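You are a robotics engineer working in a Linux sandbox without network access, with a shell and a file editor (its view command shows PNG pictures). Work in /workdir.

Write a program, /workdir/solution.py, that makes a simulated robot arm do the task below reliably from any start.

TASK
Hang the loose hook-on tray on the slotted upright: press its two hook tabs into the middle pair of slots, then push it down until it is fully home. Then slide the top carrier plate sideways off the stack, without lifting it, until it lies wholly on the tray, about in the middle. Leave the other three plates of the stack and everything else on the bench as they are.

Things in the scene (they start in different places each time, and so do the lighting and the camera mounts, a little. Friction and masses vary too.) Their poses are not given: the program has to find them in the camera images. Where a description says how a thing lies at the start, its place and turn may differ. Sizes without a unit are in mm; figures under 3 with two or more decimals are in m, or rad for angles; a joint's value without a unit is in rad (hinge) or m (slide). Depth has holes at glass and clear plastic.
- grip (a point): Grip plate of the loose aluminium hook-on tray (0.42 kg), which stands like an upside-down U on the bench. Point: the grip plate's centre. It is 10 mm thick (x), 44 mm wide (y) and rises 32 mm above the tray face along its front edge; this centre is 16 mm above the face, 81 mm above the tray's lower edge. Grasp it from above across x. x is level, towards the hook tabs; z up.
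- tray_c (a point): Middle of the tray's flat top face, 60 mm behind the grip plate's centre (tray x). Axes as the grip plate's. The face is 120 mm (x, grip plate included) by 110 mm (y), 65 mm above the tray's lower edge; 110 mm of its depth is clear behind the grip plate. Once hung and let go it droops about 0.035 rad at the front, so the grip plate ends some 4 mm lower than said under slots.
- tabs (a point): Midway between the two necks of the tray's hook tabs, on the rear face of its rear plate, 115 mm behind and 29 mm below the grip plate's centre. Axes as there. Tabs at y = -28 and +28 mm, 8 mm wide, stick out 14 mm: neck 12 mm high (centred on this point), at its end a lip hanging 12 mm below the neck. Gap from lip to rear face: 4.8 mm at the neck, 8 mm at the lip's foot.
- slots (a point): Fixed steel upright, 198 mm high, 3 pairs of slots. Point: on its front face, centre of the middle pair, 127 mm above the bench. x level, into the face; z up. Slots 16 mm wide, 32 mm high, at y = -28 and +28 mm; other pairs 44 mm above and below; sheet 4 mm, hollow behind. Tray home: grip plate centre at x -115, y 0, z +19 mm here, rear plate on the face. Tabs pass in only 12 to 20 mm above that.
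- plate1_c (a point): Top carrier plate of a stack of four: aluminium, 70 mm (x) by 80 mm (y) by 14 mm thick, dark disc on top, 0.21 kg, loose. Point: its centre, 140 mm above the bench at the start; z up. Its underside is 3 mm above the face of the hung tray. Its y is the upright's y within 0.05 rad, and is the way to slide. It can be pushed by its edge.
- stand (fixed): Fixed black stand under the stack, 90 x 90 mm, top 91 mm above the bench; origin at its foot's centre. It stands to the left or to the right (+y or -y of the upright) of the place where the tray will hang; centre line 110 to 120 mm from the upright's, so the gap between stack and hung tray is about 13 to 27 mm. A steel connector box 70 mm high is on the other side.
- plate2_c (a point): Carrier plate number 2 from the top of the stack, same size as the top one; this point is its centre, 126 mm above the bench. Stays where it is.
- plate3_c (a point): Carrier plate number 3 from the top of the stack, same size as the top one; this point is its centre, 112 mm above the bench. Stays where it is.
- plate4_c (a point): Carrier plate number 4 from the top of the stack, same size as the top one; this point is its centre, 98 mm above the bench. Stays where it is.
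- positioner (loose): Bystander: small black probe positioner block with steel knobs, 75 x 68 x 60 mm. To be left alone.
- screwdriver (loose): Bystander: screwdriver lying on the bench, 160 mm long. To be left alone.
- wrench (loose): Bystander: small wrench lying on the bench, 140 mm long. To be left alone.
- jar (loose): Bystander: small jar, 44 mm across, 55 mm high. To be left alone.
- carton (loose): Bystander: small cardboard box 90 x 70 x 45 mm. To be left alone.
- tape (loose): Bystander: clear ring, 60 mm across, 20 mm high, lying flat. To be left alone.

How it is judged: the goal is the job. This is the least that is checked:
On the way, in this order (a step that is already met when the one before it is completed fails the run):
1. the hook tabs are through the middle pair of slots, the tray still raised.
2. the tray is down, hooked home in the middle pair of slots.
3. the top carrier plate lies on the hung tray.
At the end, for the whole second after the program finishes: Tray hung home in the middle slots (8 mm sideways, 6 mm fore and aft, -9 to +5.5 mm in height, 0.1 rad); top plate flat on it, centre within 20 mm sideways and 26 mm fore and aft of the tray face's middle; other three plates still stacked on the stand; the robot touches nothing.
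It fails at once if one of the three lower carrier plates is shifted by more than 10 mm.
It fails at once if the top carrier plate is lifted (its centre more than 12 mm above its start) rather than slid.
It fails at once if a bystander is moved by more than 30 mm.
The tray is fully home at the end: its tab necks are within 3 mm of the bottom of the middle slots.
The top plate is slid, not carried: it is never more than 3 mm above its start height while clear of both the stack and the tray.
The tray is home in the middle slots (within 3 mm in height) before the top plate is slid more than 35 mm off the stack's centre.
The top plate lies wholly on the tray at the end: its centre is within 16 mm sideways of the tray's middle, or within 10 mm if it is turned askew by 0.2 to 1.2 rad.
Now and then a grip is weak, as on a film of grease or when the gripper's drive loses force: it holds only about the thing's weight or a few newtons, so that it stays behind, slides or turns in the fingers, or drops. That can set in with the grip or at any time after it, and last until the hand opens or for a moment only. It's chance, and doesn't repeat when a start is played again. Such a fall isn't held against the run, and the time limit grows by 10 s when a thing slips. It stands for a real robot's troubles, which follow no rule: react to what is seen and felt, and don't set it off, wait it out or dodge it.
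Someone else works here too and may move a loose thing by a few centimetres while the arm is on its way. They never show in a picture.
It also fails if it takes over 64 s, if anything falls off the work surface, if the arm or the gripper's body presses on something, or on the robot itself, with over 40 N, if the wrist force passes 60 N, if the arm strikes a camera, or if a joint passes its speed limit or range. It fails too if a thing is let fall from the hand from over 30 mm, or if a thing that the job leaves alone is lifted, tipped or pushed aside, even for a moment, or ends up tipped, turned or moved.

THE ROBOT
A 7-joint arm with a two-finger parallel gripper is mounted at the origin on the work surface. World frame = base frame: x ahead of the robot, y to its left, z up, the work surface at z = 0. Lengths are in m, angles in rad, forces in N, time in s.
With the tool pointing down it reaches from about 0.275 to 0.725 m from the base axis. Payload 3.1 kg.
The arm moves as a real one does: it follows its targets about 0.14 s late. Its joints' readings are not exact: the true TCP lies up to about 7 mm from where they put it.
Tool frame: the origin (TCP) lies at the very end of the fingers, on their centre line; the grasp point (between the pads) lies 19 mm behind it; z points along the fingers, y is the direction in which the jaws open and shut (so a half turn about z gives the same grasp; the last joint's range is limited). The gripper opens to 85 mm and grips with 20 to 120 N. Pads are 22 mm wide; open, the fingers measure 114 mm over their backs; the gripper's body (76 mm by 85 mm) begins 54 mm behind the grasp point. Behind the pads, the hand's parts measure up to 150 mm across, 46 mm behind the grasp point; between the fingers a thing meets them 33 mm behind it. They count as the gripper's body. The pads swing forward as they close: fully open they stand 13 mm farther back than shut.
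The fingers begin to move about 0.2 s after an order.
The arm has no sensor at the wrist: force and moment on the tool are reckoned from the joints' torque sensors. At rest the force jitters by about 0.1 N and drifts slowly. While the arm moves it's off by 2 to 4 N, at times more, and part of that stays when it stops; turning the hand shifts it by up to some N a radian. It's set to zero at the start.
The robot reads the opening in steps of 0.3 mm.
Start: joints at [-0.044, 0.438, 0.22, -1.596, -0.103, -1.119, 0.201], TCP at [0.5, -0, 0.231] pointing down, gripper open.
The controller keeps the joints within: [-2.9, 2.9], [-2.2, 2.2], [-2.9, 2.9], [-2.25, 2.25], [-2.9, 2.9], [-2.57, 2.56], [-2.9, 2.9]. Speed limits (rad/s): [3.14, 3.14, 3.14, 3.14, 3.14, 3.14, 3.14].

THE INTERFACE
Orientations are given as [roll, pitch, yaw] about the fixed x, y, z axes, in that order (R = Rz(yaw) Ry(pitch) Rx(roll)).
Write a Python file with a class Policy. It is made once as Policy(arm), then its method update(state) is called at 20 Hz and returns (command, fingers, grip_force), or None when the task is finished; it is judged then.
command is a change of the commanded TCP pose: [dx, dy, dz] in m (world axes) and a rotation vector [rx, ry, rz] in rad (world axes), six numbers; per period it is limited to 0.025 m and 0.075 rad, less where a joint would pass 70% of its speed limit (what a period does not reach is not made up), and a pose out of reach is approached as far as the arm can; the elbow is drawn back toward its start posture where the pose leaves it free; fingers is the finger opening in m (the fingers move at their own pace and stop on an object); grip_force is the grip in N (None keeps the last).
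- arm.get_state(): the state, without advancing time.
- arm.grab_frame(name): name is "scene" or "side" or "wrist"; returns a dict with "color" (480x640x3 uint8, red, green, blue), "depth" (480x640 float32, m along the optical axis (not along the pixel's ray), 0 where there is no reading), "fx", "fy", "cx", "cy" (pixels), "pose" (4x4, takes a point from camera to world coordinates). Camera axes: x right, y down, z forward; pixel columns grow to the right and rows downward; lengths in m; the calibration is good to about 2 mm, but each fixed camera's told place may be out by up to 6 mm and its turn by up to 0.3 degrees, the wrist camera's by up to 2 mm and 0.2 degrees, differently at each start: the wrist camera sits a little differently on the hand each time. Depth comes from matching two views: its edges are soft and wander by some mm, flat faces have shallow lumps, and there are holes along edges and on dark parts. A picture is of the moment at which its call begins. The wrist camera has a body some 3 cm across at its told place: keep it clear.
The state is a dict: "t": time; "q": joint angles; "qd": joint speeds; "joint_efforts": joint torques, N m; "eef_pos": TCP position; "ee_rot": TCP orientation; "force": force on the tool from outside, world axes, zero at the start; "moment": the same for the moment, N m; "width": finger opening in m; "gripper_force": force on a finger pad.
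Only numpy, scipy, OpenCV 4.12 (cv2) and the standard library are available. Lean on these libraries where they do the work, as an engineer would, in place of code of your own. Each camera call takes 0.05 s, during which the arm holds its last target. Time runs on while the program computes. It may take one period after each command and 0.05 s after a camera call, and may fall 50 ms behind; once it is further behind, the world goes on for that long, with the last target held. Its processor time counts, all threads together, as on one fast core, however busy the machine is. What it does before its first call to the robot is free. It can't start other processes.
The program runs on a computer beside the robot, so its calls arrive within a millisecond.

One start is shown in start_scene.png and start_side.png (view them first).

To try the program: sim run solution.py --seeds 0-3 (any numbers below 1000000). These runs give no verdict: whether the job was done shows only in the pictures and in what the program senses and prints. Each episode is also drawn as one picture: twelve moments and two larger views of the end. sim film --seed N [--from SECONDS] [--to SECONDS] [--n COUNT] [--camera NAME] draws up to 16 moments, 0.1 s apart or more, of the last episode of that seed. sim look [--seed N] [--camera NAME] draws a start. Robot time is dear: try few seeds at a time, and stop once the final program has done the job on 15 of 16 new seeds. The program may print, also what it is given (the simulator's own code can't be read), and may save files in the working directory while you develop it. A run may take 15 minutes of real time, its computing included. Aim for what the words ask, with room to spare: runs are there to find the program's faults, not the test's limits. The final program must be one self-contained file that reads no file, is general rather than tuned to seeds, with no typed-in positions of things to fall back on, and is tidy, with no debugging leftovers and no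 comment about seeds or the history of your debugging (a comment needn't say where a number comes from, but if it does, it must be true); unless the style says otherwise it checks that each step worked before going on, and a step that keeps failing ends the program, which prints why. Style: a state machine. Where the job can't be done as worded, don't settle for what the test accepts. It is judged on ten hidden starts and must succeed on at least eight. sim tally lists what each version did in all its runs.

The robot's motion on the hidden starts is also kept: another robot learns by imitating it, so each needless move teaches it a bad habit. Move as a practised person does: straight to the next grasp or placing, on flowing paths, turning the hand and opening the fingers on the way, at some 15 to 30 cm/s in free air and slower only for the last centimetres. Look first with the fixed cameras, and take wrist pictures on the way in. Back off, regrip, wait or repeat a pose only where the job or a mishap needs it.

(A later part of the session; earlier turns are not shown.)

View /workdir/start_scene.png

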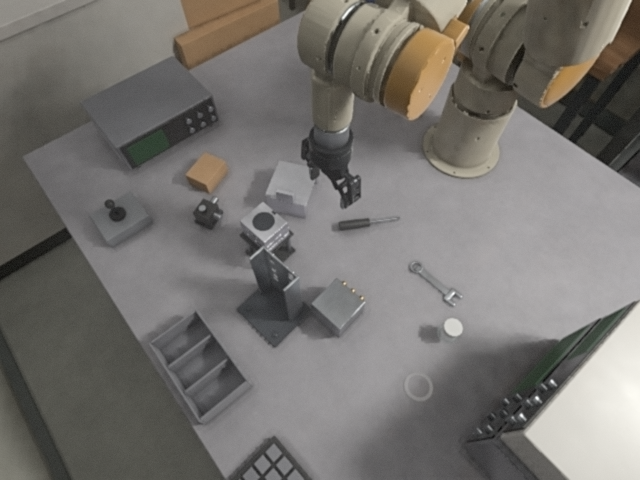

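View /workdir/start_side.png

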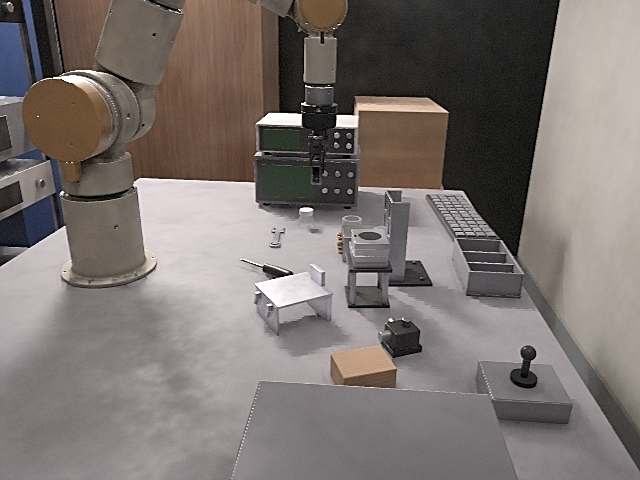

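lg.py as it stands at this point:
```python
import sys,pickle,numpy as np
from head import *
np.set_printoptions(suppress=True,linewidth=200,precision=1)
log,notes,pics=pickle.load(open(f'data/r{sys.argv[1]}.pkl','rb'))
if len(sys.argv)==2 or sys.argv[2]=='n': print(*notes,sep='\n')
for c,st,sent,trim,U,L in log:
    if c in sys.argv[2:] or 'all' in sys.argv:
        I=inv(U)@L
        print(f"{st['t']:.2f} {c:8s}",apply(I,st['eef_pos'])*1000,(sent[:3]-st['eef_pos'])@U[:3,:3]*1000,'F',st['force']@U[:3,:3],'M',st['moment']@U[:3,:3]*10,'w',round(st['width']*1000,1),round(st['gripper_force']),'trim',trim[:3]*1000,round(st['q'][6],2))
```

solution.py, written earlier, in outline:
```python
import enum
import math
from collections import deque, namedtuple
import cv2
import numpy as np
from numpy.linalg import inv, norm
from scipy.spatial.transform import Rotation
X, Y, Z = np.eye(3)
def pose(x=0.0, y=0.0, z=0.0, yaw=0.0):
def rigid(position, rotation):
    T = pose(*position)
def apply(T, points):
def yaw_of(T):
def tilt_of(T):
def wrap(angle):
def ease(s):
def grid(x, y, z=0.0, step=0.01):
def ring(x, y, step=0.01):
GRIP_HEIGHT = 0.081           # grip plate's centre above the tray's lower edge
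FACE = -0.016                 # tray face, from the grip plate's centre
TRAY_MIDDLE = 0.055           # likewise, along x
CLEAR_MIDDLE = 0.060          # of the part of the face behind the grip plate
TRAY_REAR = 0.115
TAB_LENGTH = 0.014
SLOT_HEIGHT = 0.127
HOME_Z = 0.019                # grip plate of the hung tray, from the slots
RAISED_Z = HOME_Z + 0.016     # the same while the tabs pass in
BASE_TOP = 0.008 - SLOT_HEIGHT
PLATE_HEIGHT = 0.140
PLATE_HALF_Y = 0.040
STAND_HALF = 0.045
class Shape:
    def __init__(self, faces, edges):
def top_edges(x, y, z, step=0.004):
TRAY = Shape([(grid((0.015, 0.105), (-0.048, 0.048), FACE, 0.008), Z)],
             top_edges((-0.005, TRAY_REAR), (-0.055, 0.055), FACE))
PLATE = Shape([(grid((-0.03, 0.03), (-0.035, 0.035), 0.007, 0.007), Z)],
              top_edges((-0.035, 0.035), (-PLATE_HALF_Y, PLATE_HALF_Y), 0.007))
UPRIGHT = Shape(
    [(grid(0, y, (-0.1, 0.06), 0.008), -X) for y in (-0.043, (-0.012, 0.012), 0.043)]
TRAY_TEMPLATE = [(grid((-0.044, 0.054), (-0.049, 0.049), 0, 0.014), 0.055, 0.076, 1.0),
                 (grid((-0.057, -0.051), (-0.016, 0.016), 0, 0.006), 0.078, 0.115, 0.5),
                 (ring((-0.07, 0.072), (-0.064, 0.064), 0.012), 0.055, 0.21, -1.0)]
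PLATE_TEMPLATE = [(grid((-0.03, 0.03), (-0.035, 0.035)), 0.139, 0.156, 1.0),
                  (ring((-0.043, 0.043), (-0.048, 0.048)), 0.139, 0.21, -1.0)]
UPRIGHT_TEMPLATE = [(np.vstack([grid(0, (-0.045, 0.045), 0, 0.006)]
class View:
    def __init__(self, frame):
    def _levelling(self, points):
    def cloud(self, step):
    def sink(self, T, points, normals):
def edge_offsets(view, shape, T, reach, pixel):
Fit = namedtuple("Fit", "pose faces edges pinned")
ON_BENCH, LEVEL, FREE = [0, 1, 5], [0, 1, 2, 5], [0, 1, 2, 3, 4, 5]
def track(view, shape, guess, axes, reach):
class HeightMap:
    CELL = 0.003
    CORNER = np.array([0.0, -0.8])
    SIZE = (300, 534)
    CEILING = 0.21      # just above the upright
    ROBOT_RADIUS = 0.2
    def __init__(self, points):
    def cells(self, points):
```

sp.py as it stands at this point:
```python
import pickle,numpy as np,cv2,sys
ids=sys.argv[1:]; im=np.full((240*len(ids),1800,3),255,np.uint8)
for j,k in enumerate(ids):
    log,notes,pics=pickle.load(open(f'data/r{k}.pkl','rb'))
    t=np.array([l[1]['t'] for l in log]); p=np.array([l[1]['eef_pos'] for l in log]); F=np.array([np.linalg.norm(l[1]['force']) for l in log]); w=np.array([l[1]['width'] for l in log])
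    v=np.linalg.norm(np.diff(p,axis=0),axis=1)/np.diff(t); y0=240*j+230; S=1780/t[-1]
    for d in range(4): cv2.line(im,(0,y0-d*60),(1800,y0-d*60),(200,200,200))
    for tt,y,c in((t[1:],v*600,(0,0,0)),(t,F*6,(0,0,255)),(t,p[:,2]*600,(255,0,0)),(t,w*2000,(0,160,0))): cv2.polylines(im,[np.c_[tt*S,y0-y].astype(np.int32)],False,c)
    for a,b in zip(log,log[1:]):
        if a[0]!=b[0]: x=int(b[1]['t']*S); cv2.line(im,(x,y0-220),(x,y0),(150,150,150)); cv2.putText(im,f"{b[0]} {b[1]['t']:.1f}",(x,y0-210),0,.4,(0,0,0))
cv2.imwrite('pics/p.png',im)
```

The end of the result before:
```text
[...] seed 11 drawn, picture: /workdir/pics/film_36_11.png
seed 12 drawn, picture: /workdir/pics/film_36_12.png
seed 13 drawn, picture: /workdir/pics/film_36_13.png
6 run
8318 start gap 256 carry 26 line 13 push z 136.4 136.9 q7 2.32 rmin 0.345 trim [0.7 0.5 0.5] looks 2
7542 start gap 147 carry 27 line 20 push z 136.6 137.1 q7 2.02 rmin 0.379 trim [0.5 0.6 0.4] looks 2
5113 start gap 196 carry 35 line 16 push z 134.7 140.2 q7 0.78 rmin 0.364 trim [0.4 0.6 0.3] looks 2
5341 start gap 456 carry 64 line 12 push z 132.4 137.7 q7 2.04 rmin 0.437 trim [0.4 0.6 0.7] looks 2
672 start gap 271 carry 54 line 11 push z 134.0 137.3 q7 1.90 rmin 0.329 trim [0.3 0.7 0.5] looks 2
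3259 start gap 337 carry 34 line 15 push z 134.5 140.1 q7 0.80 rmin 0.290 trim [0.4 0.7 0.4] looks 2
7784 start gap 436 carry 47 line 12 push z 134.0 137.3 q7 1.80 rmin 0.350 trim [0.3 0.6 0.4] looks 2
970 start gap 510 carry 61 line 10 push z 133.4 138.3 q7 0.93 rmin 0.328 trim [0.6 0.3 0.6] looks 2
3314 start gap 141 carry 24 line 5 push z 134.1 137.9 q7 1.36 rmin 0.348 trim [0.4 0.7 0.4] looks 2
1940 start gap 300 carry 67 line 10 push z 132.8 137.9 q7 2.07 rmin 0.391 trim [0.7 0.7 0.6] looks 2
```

```bash
cd /workdir; export OPENBLAS_NUM_THREADS=1; python3 lg.py 1940 seat release | cut -c1-100 | sed -n '10,28p'; for k in 5341 1940 970; do echo; python3 lg.py $k reach_plate push | cut -c1-85 | sed -n '36,66p'; done; python3 lg.py 3314 n | head -22;  python3 lg.py 3314 line_up | cut -c1-85
```

View /workdir/pics/film_36_10.png

```text
8.45 seat     [-115.6    0.1   18.9] [ 1.6  0.1 -6.5] F [-13.3  -1.    1.3] M [ 0.5 19.3 -1.7] w 8.0
8.50 seat     [-115.6   -0.1   17.4] [ 1.6  0.3 -6.4] F [-13.6  -0.8   1.9] M [ 0.8 18.9 -1.5] w 8.0
8.55 seat     [-115.6   -0.5   15.6] [ 1.6  0.6 -6.1] F [-13.1  -0.9   1.3] M [ 1.6 19.7 -1.5] w 8.0
8.60 seat     [-115.6   -0.8   13.9] [ 1.6  1.  -5.5] F [-14.   -1.2   1.2] M [ 1.3 17.9 -1.8] w 8.0
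8.65 seat     [-115.6   -1.2   12.3] [ 1.6  1.3 -4.8] F [-14.   -0.3   1.3] M [ 0.1 18.1 -0.6] w 8.0
8.70 seat     [-115.6   -1.4   10.8] [ 1.6  1.6 -3.9] F [-13.4  -0.3   0.2] M [ 0.2 20.7  0.1] w 8.0
8.75 seat     [-115.7   -1.6    9.6] [ 1.8  1.8 -2.8] F [-16.2   1.8   3.1] M [ 1.3 22.3  1.3] w 8.0
8.80 seat     [-115.8   -1.7    8.8] [ 1.9  1.8 -2.1] F [-19.3   2.3  15.4] M [ 4.5 27.   0.9] w 8.0
8.85 seat     [-115.8   -1.7    8.8] [ 1.9  1.8 -2. ] F [-21.3   3.3  17.9] M [ 6.3 31.7  1. ] w 8.0
8.90 seat     [-115.9   -1.7    8.6] [ 2.   1.9 -1.9] F [-22.9   2.5  20.6] M [ 5.2 33.7  1. ] w 8.0
8.95 release  [-116.    -1.7    8.5] [0. 0. 0.] F [-23.4   3.1  20.7] M [ 6.  35.6  0.9] w 8.0 102 t
9.05 release  [-116.    -1.7    8.5] [0. 0. 0.] F [-23.4   3.1  21.1] M [ 6.4 36.2  0.8] w 8.0 102 t
9.10 release  [-116.    -1.7    8.5] [0. 0. 0.] F [-23.5   3.   21.4] M [ 6.7 36.2  0.7] w 8.0 102 t
9.15 release  [-116.    -1.7    8.6] [ 0.  0. -0.] F [-20.1   3.6  18.1] M [ 7.3 29.9  1. ] w 8.0 10
9.20 release  [-116.1   -1.8    8.6] [ 0.   0.1 -0. ] F [-15.5   4.4  14.3] M [ 7.3 19.5  1. ] w 8.0
9.25 release  [-114.6   -2.     8.6] [-1.4  0.3  1.5] F [-0.2  0.3  0.6] M [-2.5 -4.9  0.6] w 14.2 1
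9.30 release  [-114.5   -2.6    8.7] [-1.5  0.9  5.2] F [-2.5 -1.2  1.9] M [-3.  -5.8 -0.1] w 21.6 0
9.35 release  [-113.4   -1.9    9.3] [-2.6  0.2 10.3] F [-0.  -0.4  2. ] M [-0.4 -5.6 -0.8] w 28.6 0
9.40 release  [-114.1   -1.9    9.4] [-1.9  0.2 16.8] F [-0.5  0.   1.5] M [ 0.1 -4.1 -0.8] w 29.9 0

12.62 reach_plate [-58.6 163.   51.8] [ 1.6 11.4 -2.4] F [ 0.9 -2.1  2.6] M [-3.   0.
12.68 reach_plate [-58.  165.4  51.6] [ 2.8 10.2 -3.2] F [ 1.  -2.5  1.1] M [-6.4 -2.
12.72 reach_plate [-57.  166.8  51.9] [ 3.3  9.3 -6. ] F [ 0.6 -2.1  1.4] M [-3.7 -0.
12.78 reach_plate [-55.5 168.4  52. ] [ 2.8  7.7 -9.9] F [-0.5 -1.5  2.1] M [-0.7  3.
12.82 reach_plate [-53.6 170.3  51.6] [  1.4   5.7 -14.1] F [-0.8 -1.1  2.3] M [-0.5 
12.88 reach_plate [-51.8 171.8  50. ] [ -0.5   4.2 -17.7] F [ 0.9 -0.4  2.2] M [ 1.4 
12.93 reach_plate [-51.5 173.1  46.6] [ -0.7   2.9 -19.6] F [ 2.3 -0.4  1.9] M [-0.3 
12.97 reach_plate [-52.8 173.9  41.7] [  0.6   2.1 -19.9] F [ 1.1 -1.   1. ] M [-0.2 
13.03 reach_plate [-51.8 175.3  36.8] [ -0.4   0.8 -19.6] F [ 0.9 -0.1 -0.3] M [-2.2 
13.07 reach_plate [-50.1 175.2  32.2] [ -2.    0.9 -18.7] F [ 1.9 -0.6  0.7] M [-2.1 
13.12 reach_plate [-49.5 174.3  27. ] [ -2.6   1.8 -16.1] F [ 1.1 -2.7 -0.8] M [-9.2 
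13.18 push     [-50.1 174.1  21.4] [ -2.    1.7 -11.4] F [ 0.9 -2.5 -0.4] M [-6.2 -2.
13.22 push     [-51.2 174.7  16.5] [-0.8  0.5 -6.5] F [ 1.7 -1.8 -0.3] M [-4.9 -5.4 -
13.28 push     [-51.9 175.2  12.8] [-0.1 -1.2 -2.8] F [ 2.1 -2.8 -1.1] M [-9.2 -6.8 -
13.32 push     [-52.2 175.4  10.7] [ 0.3 -3.  -0.7] F [ 3.  -2.2 -1.2] M [-7.  -9.6 -
13.38 push     [-52.2 175.2  10. ] [ 0.2 -4.9  0. ] F [ 2.5 -2.  -1.1] M [-8.  -8.8 -
13.43 push     [-51.9 174.7   9.9] [-0.1 -6.7  0.1] F [ 2.3 -2.4 -0.4] M [-9.1 -7.6 -
13.47 push     [-51.9 173.5   9. ] [ 0.  -8.3  1. ] F [ 2.5 -1.9 -0.1] M [-7.8 -7.9 -
13.53 push     [-52.6 171.6   7.2] [ 0.7 -9.5  2.8] F [ 1.9 -2.  -1.6] M [-8.5 -7.8 -
13.57 push     [-53.7 169.9   5.7] [  1.8 -11.2   4.3] F [ 1.6 -1.4 -1.8] M [-5.2 -6.
13.62 push     [-54.6 168.9   5.4] [  2.7 -13.8   4.6] F [ 2.3 -1.6 -1.1] M [-5.1 -7.
13.68 push     [-55.2 167.7   6.1] [  3.2 -16.5   3.9] F [ 1.6 -0.6 -1.3] M [-4.8 -6.
13.72 push     [-55.  165.2   7.3] [  3.1 -18.1   2.7] F [ 1.1 -0.3 -1.8] M [-5.1 -5.
13.78 push     [-54.2 161.    8.5] [  2.2 -18.3   1.5] F [ 2.8  0.1 -1.2] M [ -2.8 -1
13.82 push     [-53.2 156.    9.4] [  1.2 -17.8   0.6] F [ 2.5  0.8 -1.7] M [-0.7 -9.
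13.88 push     [-52.4 150.8   9.9] [  0.5 -17.2   0.1] F [ 2.2 -1.3 -0. ] M [-3.  -6.
13.93 push     [-52.  145.8  10.2] [  0.  -17.   -0.2] F [ 1.6 -0.5  1. ] M [-0.2 -3.
13.97 push     [-51.8 141.   10.3] [ -0.2 -17.   -0.2] F [ 1.  -0.8  1.9] M [ 1.  -0.
14.03 push     [-51.7 136.2  10.3] [ -0.2 -17.2  -0.3] F [ 1.5 -0.9  1.7] M [-0.  -2.
14.07 push     [-51.6 131.4  10.4] [ -0.3 -17.4  -0.3] F [ 1.2 -1.5  1.2] M [-3.2 -2.
14.12 push     [-51.5 126.5  10.5] [ -0.4 -17.5  -0.4] F [ 0.7 -0.2  1.5] M [ 0.1 -1.

11.40 reach_plate [-54.7 168.7  52.9] [-1.2  5.2 -6. ] F [ 0.5 -1.9 -0. ] M [3.2 1.2 
11.45 reach_plate [-54.2 170.2  52.8] [-2.1  3.1 -9.8] F [ 0.8 -1.8  0.4] M [2.5 1.2 
11.50 reach_plate [-53.9 171.5  52.4] [ -2.6   1.6 -14.1] F [ 1.1 -0.   1.1] M [-0.  
11.55 reach_plate [-54.1 171.7  51.4] [ -2.4   1.4 -18.4] F [ 1.2 -0.3  1.4] M [-1.8 
11.60 reach_plate [-53.4 171.6  49.5] [ -3.1   1.5 -22. ] F [ 1.3 -0.1  1.3] M [-1.3 
11.65 reach_plate [-53.  172.2  45.4] [ -3.4   1.  -23.2] F [ 1.7 -1.   2.2] M [-0.5 
11.70 reach_plate [-54.2 172.8  39.2] [ -2.1   0.4 -21.8] F [ 0.3 -0.3  2. ] M [-2.9 
11.75 reach_plate [-55.7 173.3  32.4] [ -0.6  -0.1 -18.9] F [ 2.6 -1.3  2. ] M [-1.3 
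11.80 reach_plate [-56.6 173.7  26. ] [  0.4  -0.5 -15.1] F [ 1.4 -1.6  1.7] M [-1.6 
11.85 push     [-57.2 174.3  20.4] [  1.   -1.4 -10.4] F [ 1.8 -1.4  1.1] M [-1.3  4.
11.90 push     [-57.6 175.1  15.8] [ 1.5 -2.9 -5.8] F [2.  0.1 1.4] M [-4.2  4.9  3.5
11.95 push     [-58.  175.7  12.4] [ 1.9 -4.8 -2.4] F [1.6 0.4 1.5] M [-4.1  4.6  3. 
12.00 push     [-58.  175.5  10.4] [ 1.8 -6.2 -0.4] F [1.4 0.2 2.4] M [-4.9  4.6  2.9
12.05 push     [-57.4 174.5   9.7] [ 1.3 -7.3  0.3] F [ 1.6 -0.3  3.3] M [-5.5  4.3  
12.10 push     [-56.9 173.    8.8] [ 0.7 -8.2  1.2] F [1.6 0.6 3.9] M [-7.1  3.8  1.9
12.15 push     [-57.1 170.8   7.1] [ 0.9 -8.9  2.9] F [1.6 0.6 3.1] M [-7.  4.  2.] w
12.20 push     [-57.6 168.3   5.7] [ 1.4 -9.5  4.3] F [0.7 0.  2.1] M [-6.1  2.9  1.1
12.25 push     [-57.5 165.6   5.8] [  1.3 -10.2   4.2] F [ 1.3 -0.2  3.3] M [-6.7  4.
12.30 push     [-56.9 162.9   6.9] [  0.6 -11.3   3.2] F [1.1 1.1 3.1] M [-6.4  3.3  
12.35 push     [-56.3 159.9   8.1] [ -0.  -12.2   1.9] F [0.9 1.1 2.5] M [-6.1  2.5  
12.40 push     [-55.8 156.6   9.2] [ -0.5 -13.1   0.8] F [-0.3  0.6  1.9] M [-4.   0.
12.45 push     [-55.6 153.   10. ] [ -0.8 -14.    0.1] F [-0.6  2.3  1.5] M [-6.4 -1.
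12.50 push     [-55.5 149.2  10.3] [ -0.9 -14.8  -0.3] F [-0.2  2.6  0.4] M [-4.8 -0.
12.55 push     [-55.6 145.2  10.5] [ -0.9 -15.4  -0.4] F [-0.2  2.   0.9] M [-4.5  0.
12.60 push     [-55.6 140.9  10.5] [ -0.9 -15.9  -0.5] F [-0.1  0.7  2. ] M [-4.2  1.
12.65 push     [-55.7 136.4  10.6] [ -0.9 -16.4  -0.5] F [0.3 0.3 2. ] M [-3.3  1.5  
12.70 push     [-55.7 131.8  10.6] [ -0.9 -16.7  -0.5] F [-0.8  0.4  1.3] M [-1.4 -1.
12.75 push     [-55.7 127.   10.6] [ -0.9 -17.   -0.6] F [-0.3  1.5  1.2] M [-4.1 -0.
12.80 push     [-55.7 122.2  10.7] [ -1.  -17.1  -0.7] F [0.5 0.4 0.8] M [-0.   0.9  
12.85 push     [-55.7 117.3  10.8] [ -1.  -17.2  -0.7] F [ 1.7 -0.2  1.5] M [0.1 3.2 
12.90 push     [-55.7 112.4  10.9] [ -1.1 -17.2  -0.8] F [0.9 0.4 1.7] M [-0.4  1.6  

12.08 reach_plate [-53.7 169.2  50.4] [ 1.7  3.7 -4.7] F [-2.  -1.2  1.4] M [ 2.  -4.
12.13 reach_plate [-53.  170.9  50.4] [ 0.9  1.8 -8.4] F [-2.4 -1.7  2.2] M [ 2.9 -6.
12.18 reach_plate [-52.8 172.8  50. ] [  0.7  -0.3 -12.6] F [-0.5 -2.1  3.6] M [ 5.8 
12.23 reach_plate [-53.6 173.7  48.8] [  1.5  -1.1 -16.5] F [-1.8 -2.3  4.1] M [ 4.6 
12.28 reach_plate [-53.5 175.3  46.9] [  1.4  -2.7 -20. ] F [-1.  -1.   3.7] M [ 3.7 
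12.33 reach_plate [-53.  176.7  43.5] [  0.9  -4.1 -21.7] F [-1.2 -0.9  4.6] M [ 4.7 
12.38 reach_plate [-53.3 176.4  38. ] [  1.3  -3.8 -20.9] F [-1.2  1.   3.6] M [ 1.2 
12.43 reach_plate [-53.6 175.2  31.7] [  1.7  -2.6 -18.3] F [-1.1  1.2  3.5] M [ 1.  
12.48 reach_plate [-53.5 174.2  25.6] [  1.7  -1.5 -14.7] F [ 0.2 -0.5  2.3] M [ 2.2 
12.53 push     [-53.2 173.5  20.2] [  1.4  -1.  -10.2] F [-1.4 -1.1  2. ] M [ 2.5 -4.
12.58 push     [-52.9 173.   15.8] [ 1.1 -1.3 -5.8] F [-0.1 -1.1  3.3] M [ 4.1 -5.1 -
12.63 push     [-52.7 172.7  12.5] [ 0.9 -2.2 -2.5] F [-0.5 -2.   2.4] M [ 4.2 -4.3 -
12.68 push     [-52.5 172.4  10.6] [ 0.7 -3.6 -0.6] F [-0.4 -2.2  1.8] M [ 4.4 -3.5 -
12.73 push     [-52.2 172.1   9.7] [ 0.3 -5.3  0.3] F [-0.  -1.7  2.9] M [ 4.  -3.5 -
12.78 push     [-52.1 171.1   8.3] [ 0.1 -6.7  1.7] F [ 0.6 -1.   2.4] M [ 3.1 -1.9 -
12.83 push     [-52.7 169.1   6.2] [ 0.6 -7.6  3.8] F [ 0.5 -1.7  0.2] M [ 2.8 -0.5 -
12.88 push     [-53.1 166.9   5.5] [ 0.8 -8.5  4.5] F [-0.2 -1.6  1. ] M [ 3.  -1.8 -
12.93 push     [-52.8 164.9   6.4] [ 0.4 -9.9  3.7] F [-0.2 -0.4  2.6] M [ 2.5 -3.5 -
12.98 push     [-52.4 162.7   7.6] [ -0.2 -11.4   2.4] F [-0.4 -0.2  2.2] M [ 2.8 -3.
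13.03 push     [-52.1 160.    8.9] [ -0.7 -12.8   1.2] F [-0.6  0.8  2.1] M [ 2.3 -2.
13.08 push     [-51.8 157.    9.9] [ -1.2 -13.9   0.1] F [0.5 0.7 3. ] M [ 2.7 -2.7  
13.13 push     [-51.8 153.6  10.5] [ -1.4 -14.9  -0.4] F [-0.6  0.3  2.7] M [ 2.7 -3.
13.18 push     [-51.9 149.9  10.8] [ -1.5 -15.8  -0.7] F [0.4 0.1 2.6] M [ 2.9 -3.  -
13.23 push     [-52.1 146.1  10.9] [ -1.5 -16.6  -0.8] F [ 0.1 -0.2  2. ] M [ 2.9 -2.
13.28 push     [-52.4 142.1  10.9] [ -1.5 -17.5  -0.8] F [ 0.1 -0.7  0.7] M [ 2.3 -0.
13.33 push     [-52.8 138.1  10.8] [ -1.3 -18.3  -0.8] F [-0.7 -1.1  0.8] M [ 3.6 -1.
13.38 push     [-53.2 133.6  10.8] [ -1.1 -18.8  -0.8] F [-1.3 -0.5  0.6] M [ 2.7 -2.
13.43 push     [-53.3 128.5  10.9] [ -1.2 -18.7  -0.8] F [-0.8  0.7  2.1] M [ 1.5 -3.
13.48 push     [-53.3 123.2  11. ] [ -1.5 -18.4  -0.9] F [0.1 2.  1.6] M [-0.3 -1.8  
13.53 push     [-53.4 118.2  11.1] [ -1.6 -18.3  -1. ] F [-1.2  2.3  1.9] M [-0.7 -3.
13.58 push     [-53.6 113.2  11.2] [ -1.7 -18.3  -1.1] F [-2.2  1.2  2.4] M [ 0.8 -4.
0.00 survey tray f416 [ 533.8 -238.9   81.     0.     0.   178.1] 147/87/True
0.00 survey tray f509 [ 529.8 -254.2   81.     0.     0.   179. ] 143/59/True
0.00 survey up f416 [613.9 109.7 127.    0.    0.   -2. ] 33/70/True
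0.00 survey plate f416 [ -60.8 -107.9   13.     0.     0.    -0.9] 109/64/True
1.62 approach tray f385 [ -54.3 -353.9  -46.     0.    -0.  -179.5] 156/97/True held [ 63.2   0.2 124.5 179.7   0.3 111.4]
2.17 approach tray f385 [ -53.5 -352.8  -46.    -0.    -0.1 -179.2] 149/89/True held [   2.5   -5.9   60.8 -179.9   -0.4   90.4]
2.42 descend tray f385 [ -53.5 -352.7  -45.8    0.1    0.1 -179.3] 146/83/True held [ -1.1   0.8  50.7 179.9   0.1  90. ]
3.42 grasp tray f385 [ -55.5 -352.8  -45.7   -0.     0.  -179.2] 127/67/True held [   0.7    0.9  -12.8 -179.9   -0.2   90. ]
4.47 carry tray f385 [ -70.  -336.2   44.8   -0.    -0.2 -171.9] 126/65/True held [   0.6    0.9  -12.8 -179.8   -0.2   90. ]
5.62 carry tray f385 [-166.4 -196.4   46.5   -0.     0.3 -113.8] 126/67/True held [   0.5    0.9  -12.9 -179.9   -0.2   90. ]
6.67 carry tray f416 [-254.4  -65.3   44.2    0.1   -0.2  -40. ] 143/65/True
7.47 carry tray f385 [-264.9  -20.6   45.6    0.3   -0.4   -1.7] 126/66/True held [   0.6    0.7  -13.  -179.9   -0.2   90.1]
8.27 line_up tray f385 [-178.3    1.8   36.     0.1    0.1    0.2] 126/65/True held [   0.4    0.7  -12.8 -179.8   -0.2   90. ]
8.27 line_up up f385 [ 1.5  3.   0.   0.   0.  -1.4] 47/58/False
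8.57 line_up tray f385 [-147.    -3.4   33.6   -0.1    0.2    1. ] 126/67/True held [   0.6    0.8  -12.9 -179.9   -0.3   90.1]
8.57 line_up up f385 [-0.2  0.6  0.   0.   0.  -0.2] 45/68/True
9.97 insert tray f385 [-114.3    0.5   34.6   -0.     0.1    0.3] 126/42/True held [   0.2    1.5  -12.8 -179.9   -0.2   89.9]
9.97 insert up f385 [ 0.1  0.2  0.   0.   0.  -0. ] 34/56/True
10.97 seat tray f385 [-115.4   -2.1   18.8   -0.1   -0.1    0.1] 127/45/True held [   0.6    0.8  -13.  -179.8    0.3   89.8]
11.57 release tray f385 [-117.6   -1.9   15.5   -0.    -1.8   -0. ] 126/49/True held [   3.2    0.4    1.9 -179.5    2.4   89.7]
13.22 reach_plate plate f385 [ -58.9 -110.7   13.4   -0.2    0.     0.9] 102/57/True held [ 11.6 -39.6  39.4 179.9  -0.3   7.9]
16.47 withdraw plate f385 [-57.9  -1.3   8.5  -0.1  -1.9   2. ] 103/48/True held [ -0.7 -54.3  41.  179.8   1.7  -2. ]
7.47 line_up  [-265.5  -21.1   32.6] [ 3.3 16.6 -3.6] F [ 0.2  1.2 -4.2] M [4.2 1.9 3
7.57 line_up  [-263.4  -11.3   31.7] [ 4.5  9.1 -2.8] F [ 0.6  0.9 -4.1] M [0.1 0.  0
7.62 line_up  [-262.8   -8.    31.1] [ 8.5  7.4 -2.5] F [ 1.6 -0.6 -3.5] M [-2.1 -2.2
7.67 line_up  [-262.5   -5.8   30.4] [13.9  5.9 -2.2] F [-0.4  0.1 -4.6] M [-0.4  2.4
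7.72 line_up  [-260.7   -4.    29.9] [18.7  4.1 -2.1] F [-0.   0.3 -4.3] M [0.5 1.5 1
7.77 line_up  [-257.    -2.1   29.5] [22.6  2.1 -2.2] F [ 0.1 -0.1 -4.3] M [-0.3  0.8
7.82 line_up  [-251.8   -0.5   29.2] [25.7  0.5 -2.3] F [ 0.7 -0.4 -4.9] M [-0.5  0. 
7.87 line_up  [-245.9    0.7   28.6] [28.7 -0.8 -2.3] F [ 1.9 -1.2 -3.5] M [-2.4 -3.3
7.92 line_up  [-239.6    2.4   28.1] [31.6 -2.5 -2.3] F [ 2.2  0.9 -4.7] M [ 2.  -3.2
7.97 line_up  [-232.1    3.2   27.5] [33.4 -3.4 -2.4] F [ 1.1  1.2 -4.2] M [ 2.2 -1.4
8.02 line_up  [-224.     3.3   26.9] [34.6 -3.6 -2.3] F [ 1.  -0.3 -3.5] M [-1.  -1.8
8.07 line_up  [-215.2    3.4   26.3] [34.9 -3.7 -2.2] F [ 0.8  1.1 -4.3] M [ 2.3 -0.1
8.12 line_up  [-206.1    3.3   25.6] [34.3 -3.7 -2. ] F [ 0.6  0.9 -6.4] M [3.9 2.7 1
8.17 line_up  [-196.8    2.9   24.9] [33.  -3.3 -1.8] F [-0.3  1.1 -6.1] M [4.2 4.4 1
8.22 line_up  [-187.7    2.3   24.3] [31.  -2.8 -1.6] F [ 0.9  1.3 -3.7] M [ 2.7 -0.1
8.27 line_up  [-180.4   -6.    23.2] [28.4 -0.9 -1.2] F [ 2.1  1.6 -3.9] M [ 3.1 -3.2
8.37 line_up  [-164.8   -6.3   21.9] [17.9  0.8 -0. ] F [ 3.   0.8 -5. ] M [ 2.4 -1.7
8.42 line_up  [-160.4   -6.2   21.5] [17.2  2.3  0.4] F [-0.8  0.6 -5.4] M [2.6 4.4 0
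8.47 line_up  [-156.6   -6.    21.2] [15.4  3.7  0.6] F [-1.8  1.8 -4.6] M [4.7 5.7 1
8.52 line_up  [-152.3   -5.4   20.9] [11.5  4.4  1.1] F [-1.2  1.  -5.7] M [4.3 6.  0
```

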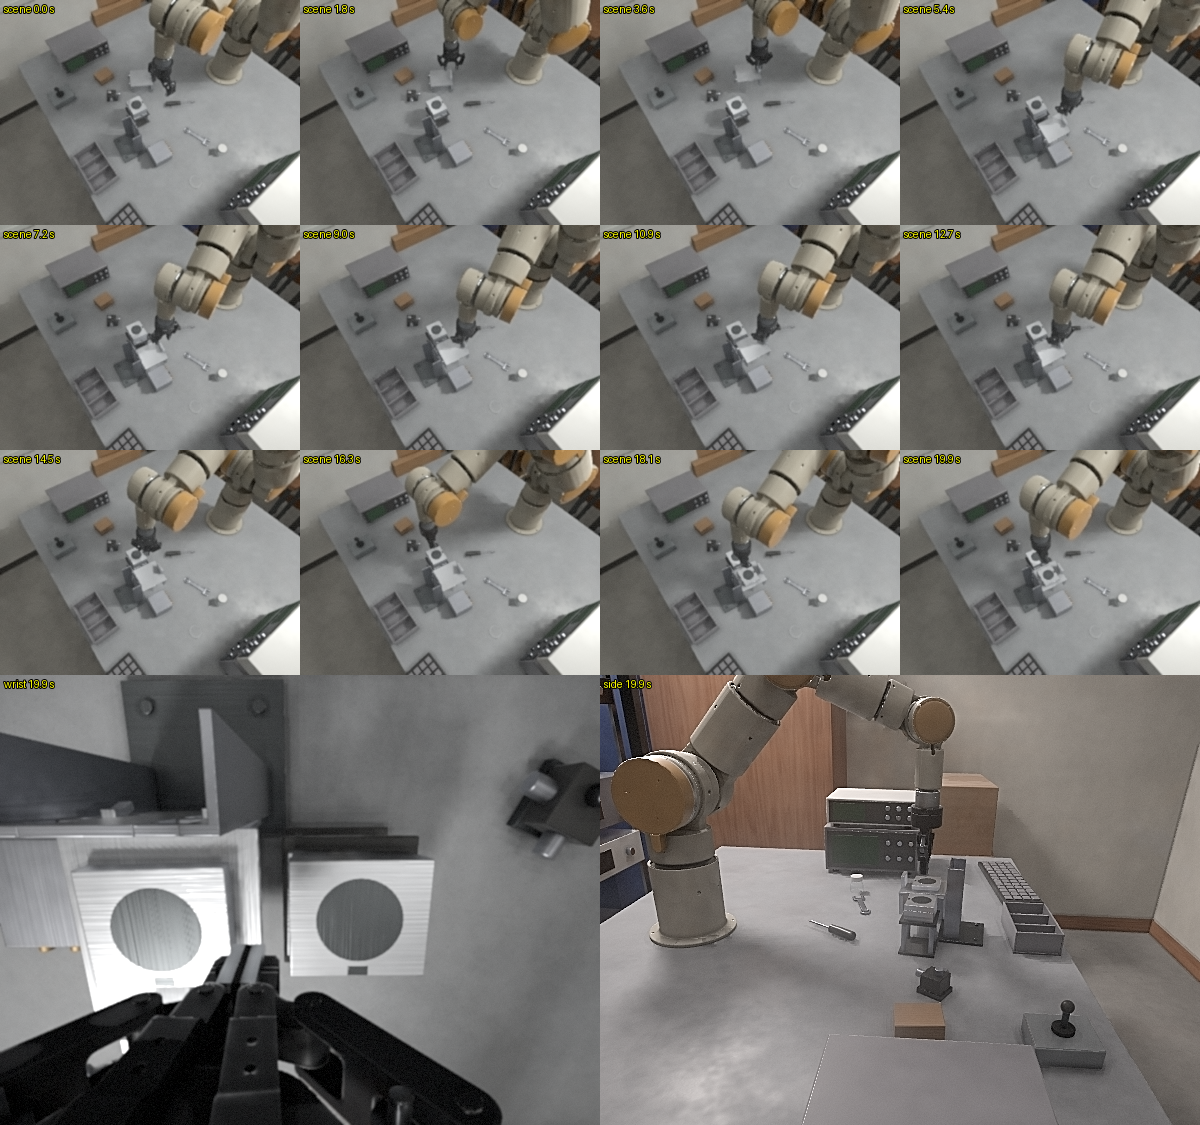

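```bash
cd /workdir; export OPENBLAS_NUM_THREADS=1; python3 lg.py 6555 grasp carry set_down find_again | sed -E 's/\] \[[^]]*\] F/] F/; s/ M \[[^]]*\]//; s/trim.*//' | sed -n '8,32p'; python3 lg.py 6555 | sed -n 5,26p
cat > pz.py <<'E'
import pickle,sys,numpy as np,cv2
from solution import *
im=np.full((500,1500,3),255,np.uint8)
for z in(133,137,142): cv2.line(im,(0,(148-z)*25),(1500,(148-z)*25),(0,0,0))
cv2.line(im,(1500-int(45*7),0),(1500-int(45*7),500),(0,0,0)); rng=np.random.default_rng(0)
for k in sys.argv[1:]:
    log,notes,pics=pickle.load(open(f'data/r{k}.pkl','rb'))
    n=[x for x in notes if 'reach_plate plate' in x][-1]; sy=float(n.split('[')[1].split()[1])
    p=np.array([(inv(U)@L@hand_pose(s))[:3,3]*1000 for c,s,_,_,U,L in log if c=='push'])
    d=(p[:,1]-sy)*np.sign(sy)
    cv2.polylines(im,[np.c_[1500-(90-d)*7,(148-127-p[:,2])*25].astype(np.int32)],False,rng.integers(0,220,3).tolist())
cv2.imwrite('pics/p.png',im)
E
python3 pz.py 8318 7542 5113 5341 672 3259 7784 970 3314 1940 2316 6555 2167 3746 5516 3177
```

View /workdir/pics/p.png

```text
2.70 grasp    [-313.  -297.7  -54.6] F [-2.1  2.5 -2.2] w 27.1 0 
2.75 grasp    [-313.  -297.8  -54.6] F [-2.4  2.3 -1.9] w 19.7 0 
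2.80 grasp    [-313.3 -297.6  -54.5] F [-4.4  5.1 -1.7] w 12.3 0 
2.85 carry    [-313.  -297.8  -54.4] F [ 1.   1.1 -4.6] w 8.0 100 
2.95 carry    [-313.2 -297.7  -54.5] F [-0.3  4.3  8.8] w 8.0 102 
3.00 carry    [-313.2 -297.8  -54.5] F [0.6 3.7 6.7] w 8.0 102 
3.05 carry    [-313.2 -297.8  -54.5] F [0.2 2.5 6.5] w 8.0 102 
3.10 carry    [-314.4 -296.9  -54.5] F [ 1.4  2.1 -5.9] w 8.9 51 
3.15 carry    [-317.4 -295.4  -52.1] F [-1.1  4.  -8.8] w 8.9 47 
3.20 carry    [-318.4 -295.2  -45.9] F [ 0.9  3.1 -7.1] w 8.9 38 
3.25 carry    [-317.3 -295.9  -37.6] F [-0.8  2.1 -5.6] w 8.9 28 
3.30 carry    [-316.  -295.9  -28.5] F [-1.4  0.1 -4. ] w 7.1 0 
3.35 find_again [-315.  -295.6  -19. ] F [-0.6 -0.3 -3.6] w 0.6 0 
3.40 find_again [-314.7 -295.5   -9.5] F [-0.3 -1.6 -2.1] w 0.0 0 
3.45 find_again [-313.8 -295.7   -0.7] F [ 0.2 -0.3 -1.5] w 0.0 0 
3.50 find_again [-312.5 -296.     4.8] F [ 1.4 -0.3 -0.6] w 0.0 0 
3.55 find_again [-312.5 -295.7    6.7] F [ 1.9 -0.4 -1.7] w 0.0 0 
3.60 find_again [-313.3 -295.2    7. ] F [ 1.3  0.4 -1.2] w 5.9 0 
3.65 find_again [-314.  -294.9    6.7] F [ 1.5  1.  -1.9] w 13.2 0 
3.70 find_again [-314.2 -295.1    6.9] F [ 1.2  0.1 -1.6] w 20.9 0 
3.75 find_again [-314.5 -295.1    7.3] F [ 1.7 -0.2 -2.3] w 28.3 0 
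3.80 find_again [-315.7 -294.5    9.5] F [ 1.5 -0.7 -5.7] w 35.7 0 
3.85 find_again [-316.6 -294.2   16.1] F [ 1.1 -0.8 -4.5] w 43.1 0 
3.90 find_again [-316.4 -294.4   26.8] F [ 0.6 -0.8 -3.8] w 47.7 0 
3.95 find_again [-315.3 -295.    39.6] F [-0.9  0.7 -0.8] w 48.0 0 
1.10 approach tray f385 [-292.8 -289.5  -46.1    0.    -0.   -67.1] 153/86/True held [-39.3  40.6 130.7 179.7  -0.5  82.8]
1.40 approach tray f385 [-292.8 -289.6  -46.1   -0.2    0.1  -67.3] 122/29/False held [ -7.8   7.7  82.6 179.6  -0.3  89.1]
1.40 approach tray f385 [-313.2 -298.   -46.     0.     0.   -66.7] 134/70/True held [-29.8   8.   82.4 179.8  -0.3  88.5]
1.40 approach tray f385 [-313.2 -297.9  -46.2    0.    -0.   -66.7] 134/70/True held [-29.8   7.9  82.6 179.8  -0.2  88.5]
1.60 approach tray f385 [-312.5 -297.6  -46.     0.     0.1  -67. ] 129/68/True held [-21.6   2.1  57.2 180.   -0.   89.9]
1.85 descend tray f385 [-312.6 -297.5  -46.1   -0.    -0.   -67.3] 140/75/True held [  -3.7   -0.5   48.7 -179.9   -0.1   90.6]
2.85 grasp tray f385 [-312.1 -299.2  -46.1    0.    -0.1  -67.1] 126/66/True held [   0.3    1.7   -8.3 -179.9   -0.    90.2]
4.05 find_again tray f385 [-316.2 -299.2  -46.     0.     0.   -67.2] 150/87/True held [ -5.   -0.7 106.8 179.9  -0.2  90.3]
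4.05 find_again tray f416 [-322.8 -300.7  -46.     0.     0.   -64.6] 148/86/True
4.05 find_again tray f509 [-318.1 -312.5  -46.     0.     0.   -64.4] 154/79/True
4.60 approach tray f385 [-316.7 -299.2  -46.2    0.    -0.   -66.9] 154/87/True held [  -4.     1.4  111.6 -180.     0.1   90. ]
4.80 approach tray f385 [-316.6 -298.9  -46.2   -0.    -0.1  -67. ] 147/86/True held [ -4.6  -2.5  89.3 179.4  -0.2  89.8]
5.05 descend tray f385 [-317.1 -298.6  -46.1   -0.1    0.   -67.1] 143/79/True held [ -0.4  -1.8  51.4 179.7  -0.   89.8]
6.05 grasp tray f385 [-316.1 -300.7  -46.     0.     0.   -67.2] 125/65/True held [  -0.2    1.9   -8.7 -179.9   -0.2   90.2]
6.75 carry tray f385 [-317.8 -295.    24.9   -0.2    0.3  -66. ] 125/65/True held [  -0.2    1.7   -8.6 -179.8   -0.2   90. ]
7.35 carry tray f385 [-294.7 -210.5   42.9    0.1    0.4  -46.8] 125/64/True held [   0.     1.9   -8.6 -179.9   -0.2   90.1]
7.95 carry tray f416 [-268.1  -88.9   42.9    0.1    0.2  -15.5] 153/76/True
8.30 carry tray f385 [-257.8  -32.3   43.3    0.1   -0.3   -3.2] 125/65/True held [  -0.1    1.5   -8.6 -180.    -0.2   90.2]
9.05 line_up tray f385 [-176.     3.4   36.     0.    -0.     0.3] 125/66/True held [  -0.2    1.5   -8.5 -180.    -0.2   90.2]
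9.05 line_up up f385 [ 2.5 -2.9  0.   0.   0.   0.6] 54/69/False
9.35 line_up tray f385 [-146.2    6.8   33.2    0.     0.1   -0.2] 125/66/True held [   0.1    1.6   -8.5 -180.    -0.2   90.3]
9.35 line_up up f385 [ 0.1  0.4  0.   0.   0.  -0.1] 47/73/True
```

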